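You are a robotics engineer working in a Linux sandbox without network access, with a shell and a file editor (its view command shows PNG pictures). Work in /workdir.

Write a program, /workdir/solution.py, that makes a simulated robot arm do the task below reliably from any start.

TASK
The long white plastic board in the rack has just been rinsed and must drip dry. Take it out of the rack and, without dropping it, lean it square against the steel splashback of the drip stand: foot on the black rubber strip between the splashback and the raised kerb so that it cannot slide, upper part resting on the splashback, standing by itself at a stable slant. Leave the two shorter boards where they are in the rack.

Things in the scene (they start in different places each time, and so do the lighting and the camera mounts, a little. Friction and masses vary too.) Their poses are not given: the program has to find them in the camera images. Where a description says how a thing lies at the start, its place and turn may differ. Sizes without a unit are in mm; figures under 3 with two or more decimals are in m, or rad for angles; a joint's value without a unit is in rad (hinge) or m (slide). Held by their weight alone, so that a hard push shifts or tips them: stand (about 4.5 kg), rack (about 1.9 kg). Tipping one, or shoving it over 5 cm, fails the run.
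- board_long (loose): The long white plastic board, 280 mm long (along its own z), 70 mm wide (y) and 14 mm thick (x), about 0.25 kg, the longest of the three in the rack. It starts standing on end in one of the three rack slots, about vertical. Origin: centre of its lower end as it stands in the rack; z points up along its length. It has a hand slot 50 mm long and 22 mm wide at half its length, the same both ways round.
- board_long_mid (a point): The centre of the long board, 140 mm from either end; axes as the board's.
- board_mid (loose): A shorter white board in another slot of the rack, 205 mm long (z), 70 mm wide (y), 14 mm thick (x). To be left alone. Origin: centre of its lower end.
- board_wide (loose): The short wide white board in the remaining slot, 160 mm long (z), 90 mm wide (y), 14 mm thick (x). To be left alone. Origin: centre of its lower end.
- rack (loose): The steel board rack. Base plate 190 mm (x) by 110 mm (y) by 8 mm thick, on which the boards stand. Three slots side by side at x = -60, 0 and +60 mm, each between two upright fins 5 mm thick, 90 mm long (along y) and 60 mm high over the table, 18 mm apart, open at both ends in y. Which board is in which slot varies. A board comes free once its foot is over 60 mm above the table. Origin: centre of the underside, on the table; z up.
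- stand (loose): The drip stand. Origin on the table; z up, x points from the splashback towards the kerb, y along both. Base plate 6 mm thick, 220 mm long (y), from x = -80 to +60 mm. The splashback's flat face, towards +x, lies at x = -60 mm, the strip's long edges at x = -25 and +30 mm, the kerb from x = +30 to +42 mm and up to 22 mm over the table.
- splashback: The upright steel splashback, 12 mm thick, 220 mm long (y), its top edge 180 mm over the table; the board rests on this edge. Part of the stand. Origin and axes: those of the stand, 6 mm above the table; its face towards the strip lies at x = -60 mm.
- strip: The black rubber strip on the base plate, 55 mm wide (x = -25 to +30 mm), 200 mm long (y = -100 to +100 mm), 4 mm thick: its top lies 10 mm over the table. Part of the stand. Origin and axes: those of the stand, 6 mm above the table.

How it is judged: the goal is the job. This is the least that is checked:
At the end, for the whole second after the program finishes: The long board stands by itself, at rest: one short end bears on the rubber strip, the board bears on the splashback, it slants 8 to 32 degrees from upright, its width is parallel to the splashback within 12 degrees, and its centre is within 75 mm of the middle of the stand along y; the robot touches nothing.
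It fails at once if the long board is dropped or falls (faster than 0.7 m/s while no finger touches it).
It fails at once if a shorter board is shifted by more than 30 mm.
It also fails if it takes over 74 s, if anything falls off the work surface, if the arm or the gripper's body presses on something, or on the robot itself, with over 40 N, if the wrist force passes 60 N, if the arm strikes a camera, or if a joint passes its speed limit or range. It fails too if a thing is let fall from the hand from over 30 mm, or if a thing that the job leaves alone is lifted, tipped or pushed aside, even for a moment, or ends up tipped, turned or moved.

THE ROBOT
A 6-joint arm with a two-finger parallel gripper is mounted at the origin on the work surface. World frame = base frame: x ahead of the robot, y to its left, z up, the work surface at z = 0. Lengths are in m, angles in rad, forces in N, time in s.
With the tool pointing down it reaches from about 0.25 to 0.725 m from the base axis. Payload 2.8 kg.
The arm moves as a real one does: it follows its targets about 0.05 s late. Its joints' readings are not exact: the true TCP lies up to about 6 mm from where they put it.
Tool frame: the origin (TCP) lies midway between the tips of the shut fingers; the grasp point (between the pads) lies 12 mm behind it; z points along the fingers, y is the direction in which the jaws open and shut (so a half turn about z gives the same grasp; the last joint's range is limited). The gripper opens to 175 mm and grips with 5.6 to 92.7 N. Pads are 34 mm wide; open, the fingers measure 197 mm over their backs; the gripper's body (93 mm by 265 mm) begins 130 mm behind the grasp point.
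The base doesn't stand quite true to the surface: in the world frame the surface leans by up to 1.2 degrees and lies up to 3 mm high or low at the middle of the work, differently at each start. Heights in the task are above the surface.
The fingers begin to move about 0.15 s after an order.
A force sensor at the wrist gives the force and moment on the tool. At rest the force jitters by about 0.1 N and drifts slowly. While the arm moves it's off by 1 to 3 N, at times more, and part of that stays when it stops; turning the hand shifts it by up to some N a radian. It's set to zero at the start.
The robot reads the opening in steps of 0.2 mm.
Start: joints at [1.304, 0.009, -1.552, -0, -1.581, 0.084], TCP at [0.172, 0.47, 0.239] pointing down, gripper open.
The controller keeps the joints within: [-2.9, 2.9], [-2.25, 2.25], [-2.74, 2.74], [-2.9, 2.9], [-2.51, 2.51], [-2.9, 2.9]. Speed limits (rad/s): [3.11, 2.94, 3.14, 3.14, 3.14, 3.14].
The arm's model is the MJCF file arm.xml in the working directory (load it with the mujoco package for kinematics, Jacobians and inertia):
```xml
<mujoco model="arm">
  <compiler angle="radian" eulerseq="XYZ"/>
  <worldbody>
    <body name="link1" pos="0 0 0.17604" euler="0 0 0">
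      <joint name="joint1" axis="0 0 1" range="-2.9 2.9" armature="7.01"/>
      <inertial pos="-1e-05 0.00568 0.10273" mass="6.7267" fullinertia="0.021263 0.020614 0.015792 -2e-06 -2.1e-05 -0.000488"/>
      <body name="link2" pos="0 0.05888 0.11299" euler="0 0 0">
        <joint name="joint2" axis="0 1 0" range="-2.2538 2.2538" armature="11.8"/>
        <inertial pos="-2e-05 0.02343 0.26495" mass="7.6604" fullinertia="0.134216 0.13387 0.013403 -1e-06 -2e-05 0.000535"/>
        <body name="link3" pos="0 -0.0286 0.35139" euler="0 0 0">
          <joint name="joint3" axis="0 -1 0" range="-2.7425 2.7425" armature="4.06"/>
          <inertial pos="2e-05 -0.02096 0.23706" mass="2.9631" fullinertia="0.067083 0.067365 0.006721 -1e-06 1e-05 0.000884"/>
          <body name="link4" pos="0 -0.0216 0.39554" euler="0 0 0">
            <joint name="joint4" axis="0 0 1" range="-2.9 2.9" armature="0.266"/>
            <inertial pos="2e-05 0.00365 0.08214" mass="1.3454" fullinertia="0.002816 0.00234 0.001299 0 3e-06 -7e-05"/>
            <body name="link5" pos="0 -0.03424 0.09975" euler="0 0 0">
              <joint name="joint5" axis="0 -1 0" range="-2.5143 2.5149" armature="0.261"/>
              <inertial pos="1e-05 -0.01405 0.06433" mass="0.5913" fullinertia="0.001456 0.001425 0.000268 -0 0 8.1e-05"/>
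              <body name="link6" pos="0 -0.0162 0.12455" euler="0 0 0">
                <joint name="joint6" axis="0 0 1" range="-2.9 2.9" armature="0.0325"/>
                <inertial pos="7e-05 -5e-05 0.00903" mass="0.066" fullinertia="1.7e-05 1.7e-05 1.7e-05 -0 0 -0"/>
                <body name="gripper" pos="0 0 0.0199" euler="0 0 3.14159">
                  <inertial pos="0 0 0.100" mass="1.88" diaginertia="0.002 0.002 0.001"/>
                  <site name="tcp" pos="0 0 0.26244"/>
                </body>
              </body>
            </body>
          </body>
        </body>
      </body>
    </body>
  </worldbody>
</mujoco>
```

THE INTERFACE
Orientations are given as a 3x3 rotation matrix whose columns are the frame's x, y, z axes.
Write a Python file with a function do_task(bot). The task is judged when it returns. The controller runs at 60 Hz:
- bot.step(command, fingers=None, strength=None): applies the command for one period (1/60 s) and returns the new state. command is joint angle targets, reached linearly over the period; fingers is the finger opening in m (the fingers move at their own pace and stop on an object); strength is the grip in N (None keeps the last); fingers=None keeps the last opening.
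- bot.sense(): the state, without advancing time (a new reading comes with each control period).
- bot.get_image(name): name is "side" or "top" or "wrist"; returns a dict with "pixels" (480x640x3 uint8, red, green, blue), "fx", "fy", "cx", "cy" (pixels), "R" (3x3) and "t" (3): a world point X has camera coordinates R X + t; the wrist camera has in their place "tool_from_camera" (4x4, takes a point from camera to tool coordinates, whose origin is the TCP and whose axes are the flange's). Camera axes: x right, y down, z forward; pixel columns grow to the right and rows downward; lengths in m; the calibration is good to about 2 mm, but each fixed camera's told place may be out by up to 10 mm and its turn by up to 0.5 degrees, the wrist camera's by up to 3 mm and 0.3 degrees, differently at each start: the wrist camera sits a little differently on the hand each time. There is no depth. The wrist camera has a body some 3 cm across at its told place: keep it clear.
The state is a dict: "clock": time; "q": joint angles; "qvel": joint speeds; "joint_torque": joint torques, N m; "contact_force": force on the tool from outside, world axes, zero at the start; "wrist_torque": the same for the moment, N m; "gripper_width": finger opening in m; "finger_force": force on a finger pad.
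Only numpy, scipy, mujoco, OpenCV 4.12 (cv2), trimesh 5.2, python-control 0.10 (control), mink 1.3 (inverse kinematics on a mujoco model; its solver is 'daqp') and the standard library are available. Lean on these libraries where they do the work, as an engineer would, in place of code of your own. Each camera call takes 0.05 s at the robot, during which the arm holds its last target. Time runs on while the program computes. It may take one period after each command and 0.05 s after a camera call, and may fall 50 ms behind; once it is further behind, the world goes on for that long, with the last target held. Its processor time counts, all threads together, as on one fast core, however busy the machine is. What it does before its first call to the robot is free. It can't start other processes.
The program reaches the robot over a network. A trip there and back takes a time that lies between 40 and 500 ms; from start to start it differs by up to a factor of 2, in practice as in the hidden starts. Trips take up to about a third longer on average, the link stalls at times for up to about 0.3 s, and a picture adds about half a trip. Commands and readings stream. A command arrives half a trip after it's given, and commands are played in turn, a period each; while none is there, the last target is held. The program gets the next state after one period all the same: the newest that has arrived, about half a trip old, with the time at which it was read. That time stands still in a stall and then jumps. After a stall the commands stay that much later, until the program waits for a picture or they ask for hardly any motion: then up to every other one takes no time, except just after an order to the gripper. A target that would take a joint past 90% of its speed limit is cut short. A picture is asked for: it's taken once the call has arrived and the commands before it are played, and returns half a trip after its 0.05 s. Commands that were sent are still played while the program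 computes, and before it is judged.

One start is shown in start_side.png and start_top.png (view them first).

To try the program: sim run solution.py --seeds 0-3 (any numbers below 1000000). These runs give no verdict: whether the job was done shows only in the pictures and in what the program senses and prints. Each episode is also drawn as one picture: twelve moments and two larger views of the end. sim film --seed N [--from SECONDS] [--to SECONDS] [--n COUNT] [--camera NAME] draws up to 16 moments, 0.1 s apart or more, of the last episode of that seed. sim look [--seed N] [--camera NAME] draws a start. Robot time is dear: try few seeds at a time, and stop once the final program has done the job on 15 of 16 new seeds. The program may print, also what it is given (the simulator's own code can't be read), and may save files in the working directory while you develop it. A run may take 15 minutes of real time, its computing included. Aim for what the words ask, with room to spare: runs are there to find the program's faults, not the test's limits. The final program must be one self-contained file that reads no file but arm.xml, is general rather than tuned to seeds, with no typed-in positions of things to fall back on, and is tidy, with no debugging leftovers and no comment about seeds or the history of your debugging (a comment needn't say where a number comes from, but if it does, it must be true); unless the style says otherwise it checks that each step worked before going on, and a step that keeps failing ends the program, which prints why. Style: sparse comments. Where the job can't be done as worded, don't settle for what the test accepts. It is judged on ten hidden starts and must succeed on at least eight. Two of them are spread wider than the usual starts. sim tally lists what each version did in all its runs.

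View /workdir/start_side.png

View /workdir/start_top.png

```bash
cd /workdir; ls -la; sim --help; sim run --help; sim look --help; sim film --help; nproc
```

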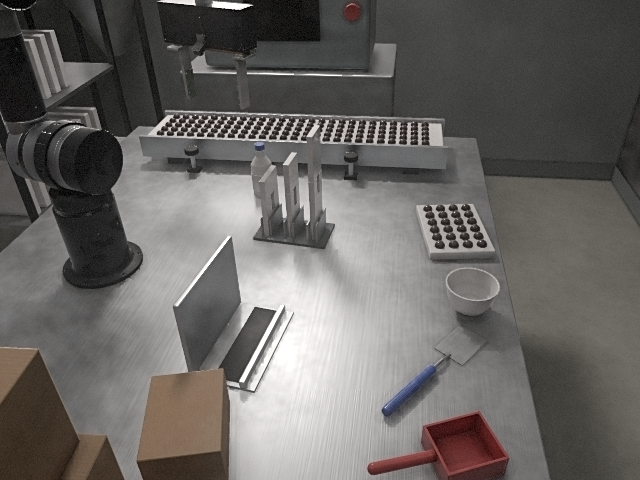

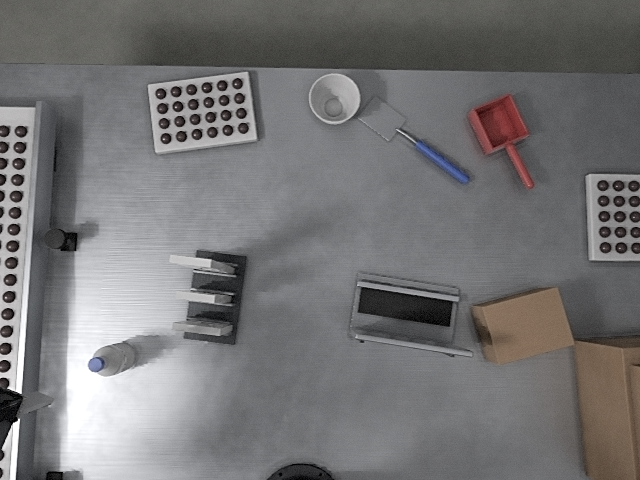

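```text
total 860
drwxr-xr-x  3 agent agent   4096 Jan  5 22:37 .
drwxr-xr-x 23 root  root    4096 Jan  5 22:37 ..
-rw-r--r--  1 agent agent   2090 Jan  1  1970 arm.xml
drwxr-xr-x  2 agent agent   4096 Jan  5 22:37 pics
-rw-r--r--  1 agent agent 434219 Jan  1  1970 start_side.png
-rw-r--r--  1 agent agent 423568 Jan  1  1970 start_top.png
usage: sim [-h] {run,look,film,tally} ...

positional arguments:
  {run,look,film,tally}

options:
  -h, --help            show this help message and exit
usage: sim run [-h] [--seeds SEEDS] [--film] program

positional arguments:
  program

options:
  -h, --help     show this help message and exit
  --seeds SEEDS
  --film
usage: sim look [-h] [--seed SEED] [--camera CAMERA]

options:
  -h, --help       show this help message and exit
  --seed SEED
  --camera CAMERA
usage: sim film [-h] [--seed SEED] [--from START] [--to STOP] [--n N]
                [--camera CAMERA]

options:
  -h, --help       show this help message and exit
  --seed SEED
  --from START
  --to STOP
  --n N
  --camera CAMERA
4
```

```bash
cd /workdir; for s in 0 1 2 3 4 5 6 7 8 9 10 11; do sim look --seed $s; done; sim look --seed 0 --camera wrist; ls pics; sim tally
```

```text
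picture: /workdir/pics/look_1.png
picture: /workdir/pics/look_2.png
picture: /workdir/pics/look_3.png
picture: /workdir/pics/look_4.png
picture: /workdir/pics/look_5.png
picture: /workdir/pics/look_6.png
picture: /workdir/pics/look_7.png
picture: /workdir/pics/look_8.png
picture: /workdir/pics/look_9.png
picture: /workdir/pics/look_10.png
picture: /workdir/pics/look_11.png
picture: /workdir/pics/look_12.png
picture: /workdir/pics/look_13.png
look_1.png
look_10.png
look_11.png
look_12.png
look_13.png
look_2.png
look_3.png
look_4.png
look_5.png
look_6.png
look_7.png
look_8.png
look_9.png
no runs yet
```

```bash
cd /workdir; python -c "
import cv2,numpy as np
I=[cv2.imread(f'pics/look_{i}.png') for i in range(1,14)]
print([i.shape for i in I])
I=[cv2.resize(i,(640,int(640*i.shape[0]/i.shape[1])),interpolation=cv2.INTER_AREA) for i in I]
cv2.imwrite('m.png',np.vstack([np.hstack(I[k:k+3]) for k in range(0,12,3)]))"
```

View /workdir/m.png

View /workdir/pics/look_13.png

```text
[(480, 640, 3), (480, 640, 3), (480, 640, 3), (480, 640, 3), (480, 640, 3), (480, 640, 3), (480, 640, 3), (480, 640, 3), (480, 640, 3), (480, 640, 3), (480, 640, 3), (480, 640, 3), (480, 640, 3)]
```

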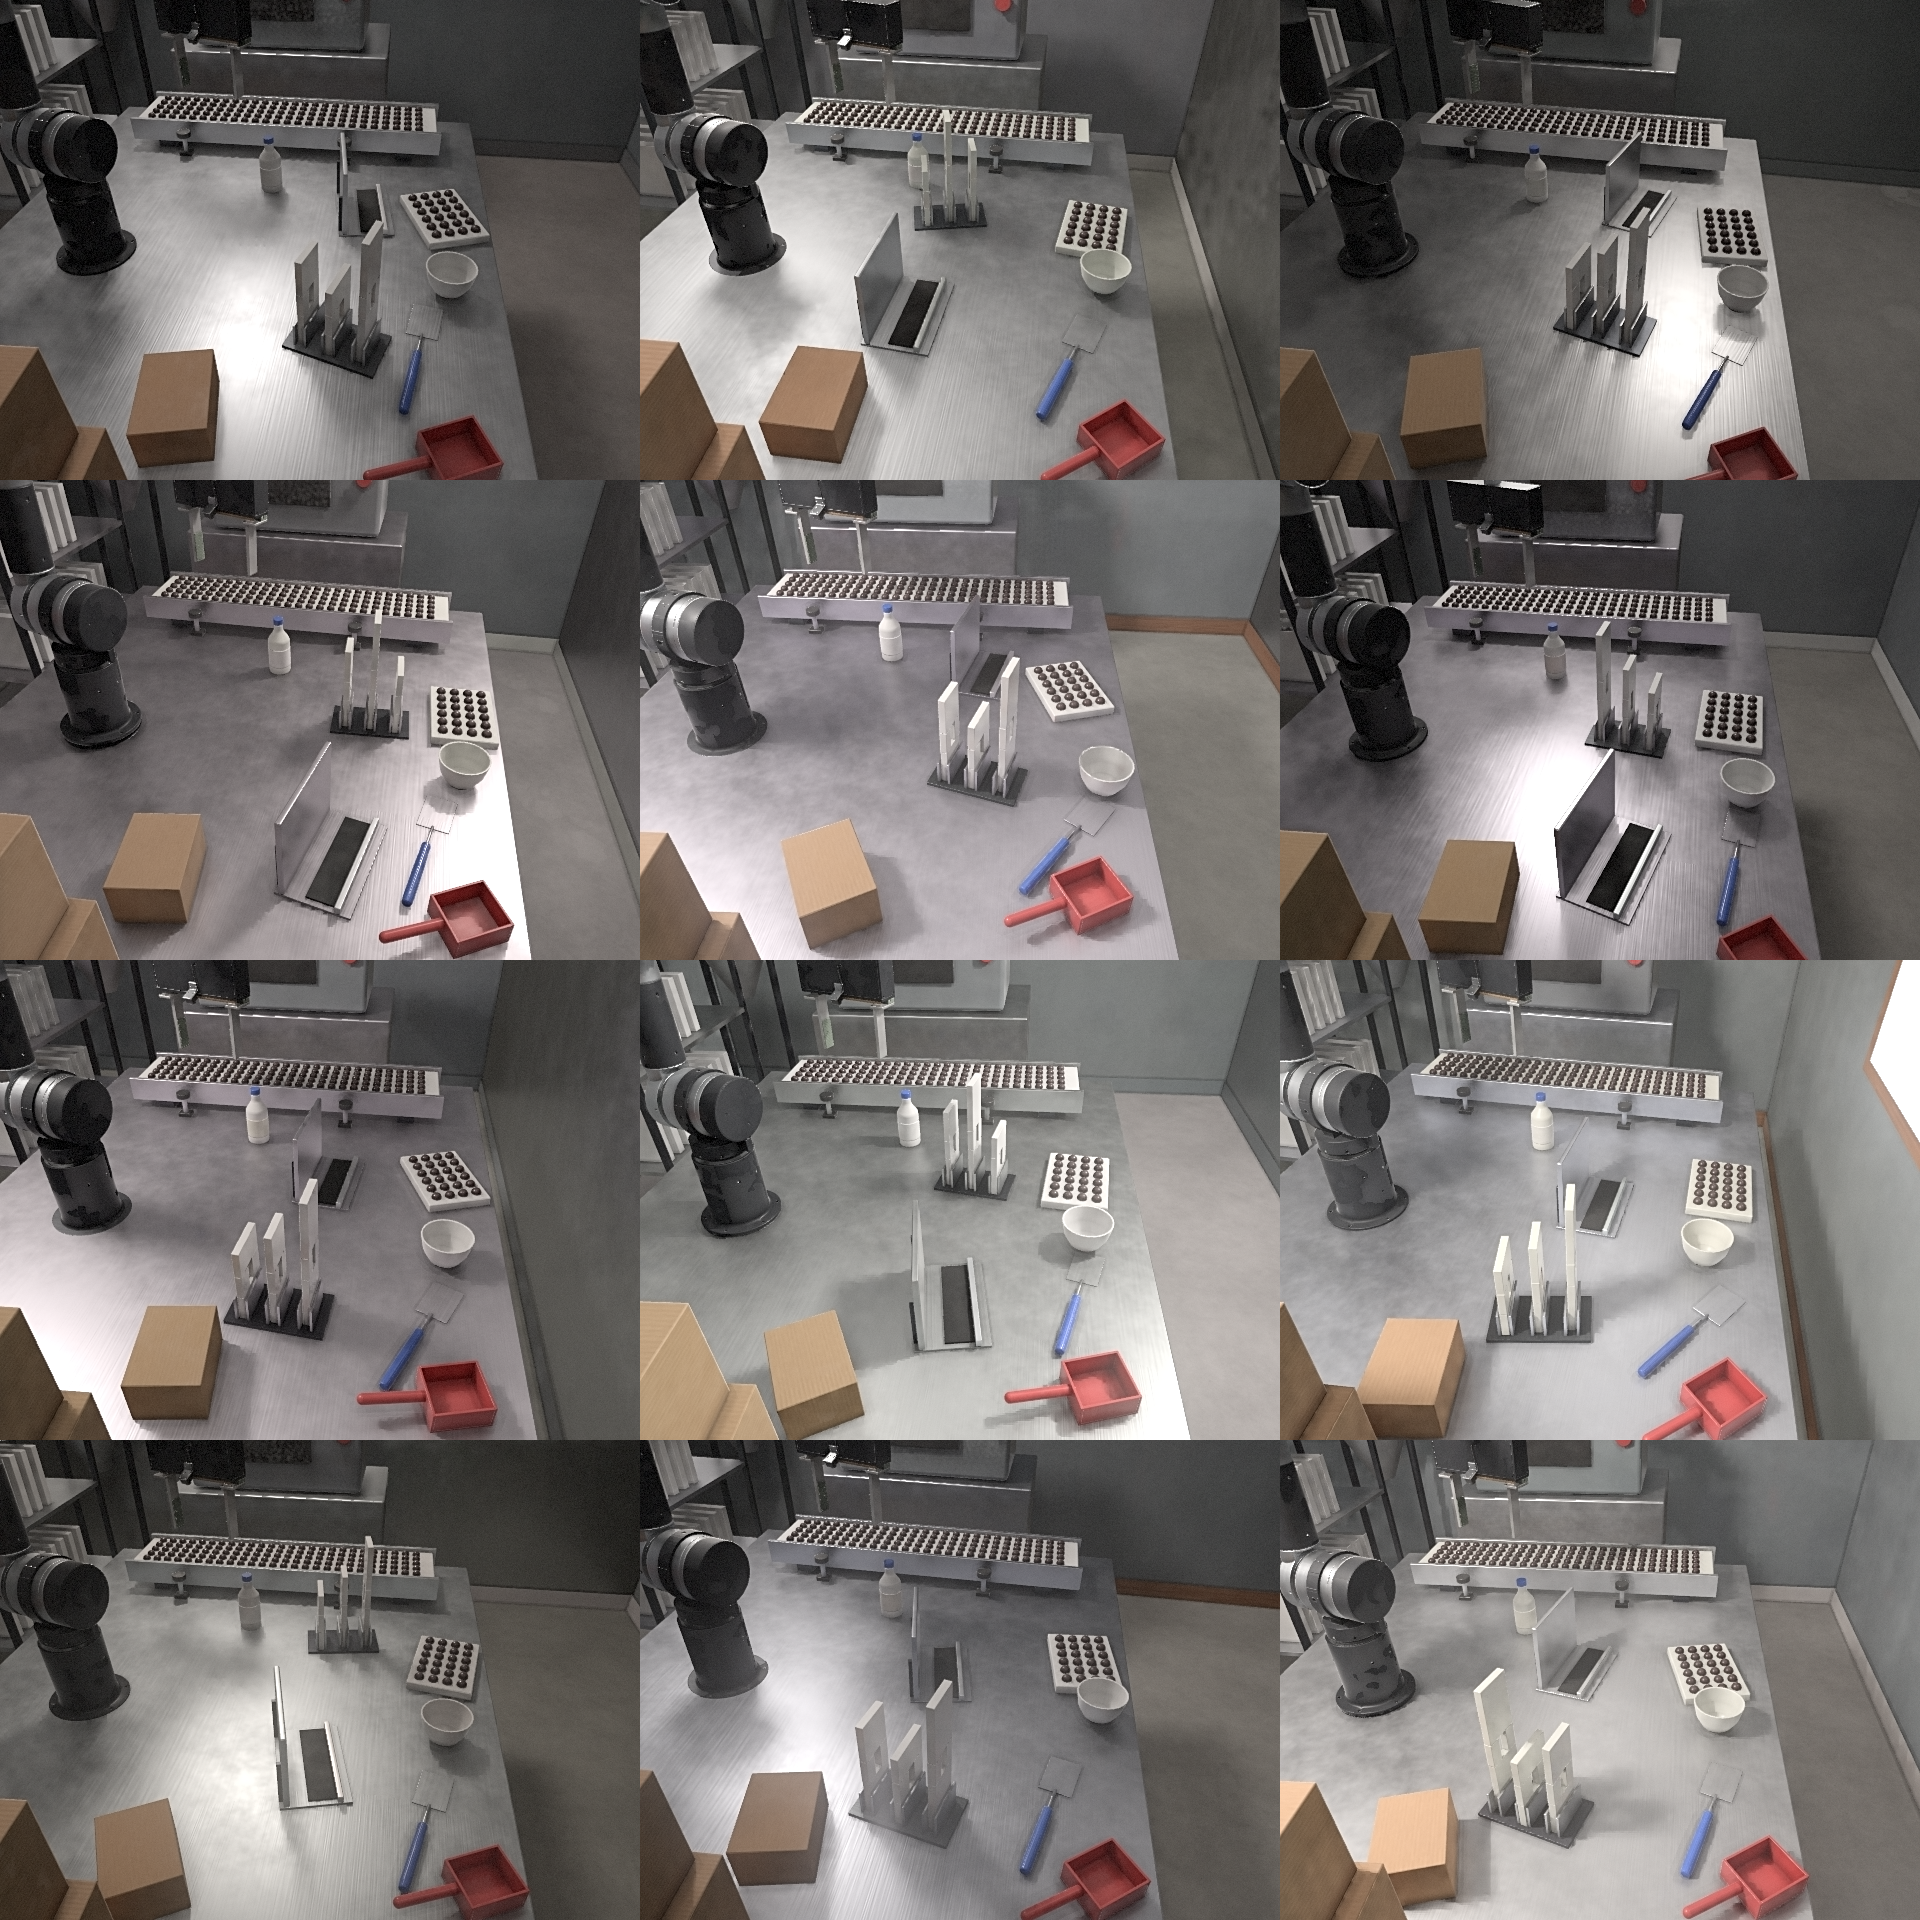

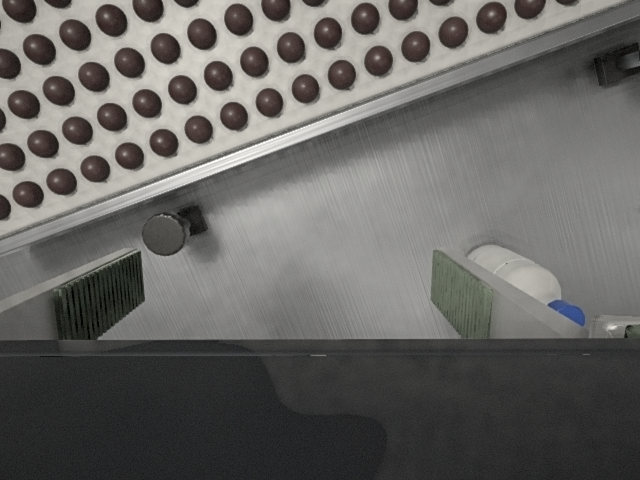

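```bash
cd /workdir; for s in 0 1 2 3 4 5 6 7 8 9 10 11; do sim look --seed $s --camera top >/dev/null; done; python -c "
import cv2,numpy as np
I=[cv2.imread(f'pics/look_{i}.png') for i in range(14,26)]
cv2.imwrite('m.png',np.vstack([np.hstack(I[k:k+3]) for k in range(0,12,3)]))"
mkdir -p dev data; cat > dev/probe.py <<E
import numpy as np,pickle,time
def do_task(bot):
    np.set_printoptions(precision=4,suppress=True)
    print(bot.sense())
    for n in ('top','side','wrist'):
        d=bot.get_image(n); print(n,{k:v for k,v in d.items() if k!='pixels'}, bot.sense()['clock'])
    print([a for a in dir(bot) if not a.startswith('_')])
E
sim run dev/probe.py --seeds 0
```

View /workdir/m.png

```text
seed 0: ran (2.76 s)
  peaks (forces smoothed over 0.04 s; joint_speed as a share of its limit): {'wrist_N': 0.03, 'joint_speed': 0.0}
  printed:
    {'clock': 0.0, 'q': array([ 1.3036,  0.0089, -1.553 ,  0.0001, -1.5809,  0.0836]), 'qvel': array([ 0.0006, -0.0003, -0.0014, -0.0004, -0.0006, -0.    ]), 'joint_torque': array([ -0.0316, -26.5104,  25.5768,  -1.2177,  -0.0826,   0.0018]), 'contact_force': array([0., 0., 0.]), 'wrist_torque': array([-0.    , -0.0007,  0.0004]), 'finger_force': 0.0, 'gripper_width': 0.175032}
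    top {'fx': 576.3348095621658, 'fy': 576.3348095621658, 'cx': 320.9069225288496, 'cy': 233.4069406767851, 'R': array([[ 0.0082, -0.9999, -0.0117],
           [-0.9933, -0.0068, -0.1152],
           [ 0.1151,  0.0125, -0.9933]]), 't': array([-0.0352,  0.5686,  1.2045])} 0.325
    side {'fx': 537.6685281755706, 'fy': 537.6685281755706, 'cx': 323.41912214972785, 'cy': 238.41569366870522, 'R': array([[ 0.9909,  0.1338, -0.0134],
           [ 0.0678, -0.5829, -0.8097],
           [-0.1162,  0.8015, -0.5867]]), 't': array([-0.5458,  0.0329,  1.3104])} 0.7917
    wrist {'fx': 409.9710202231231, 'fy': 409.9710202231231, 'cx': 318.50690566604, 'cy': 238.4589875812784, 'tool_from_camera': array([[-0.    , -0.9832, -0.1826,  0.0656],
           [ 1.    , -0.0001,  0.0003,  0.0187],
           [-0.0004, -0.1826,  0.9832, -0.2426],
           [ 0.    ,  0.    ,  0.    ,  1.    ]])} 1.3083
    ['PlanningError', 'get_image', 'sense', 'step']
1 run
```

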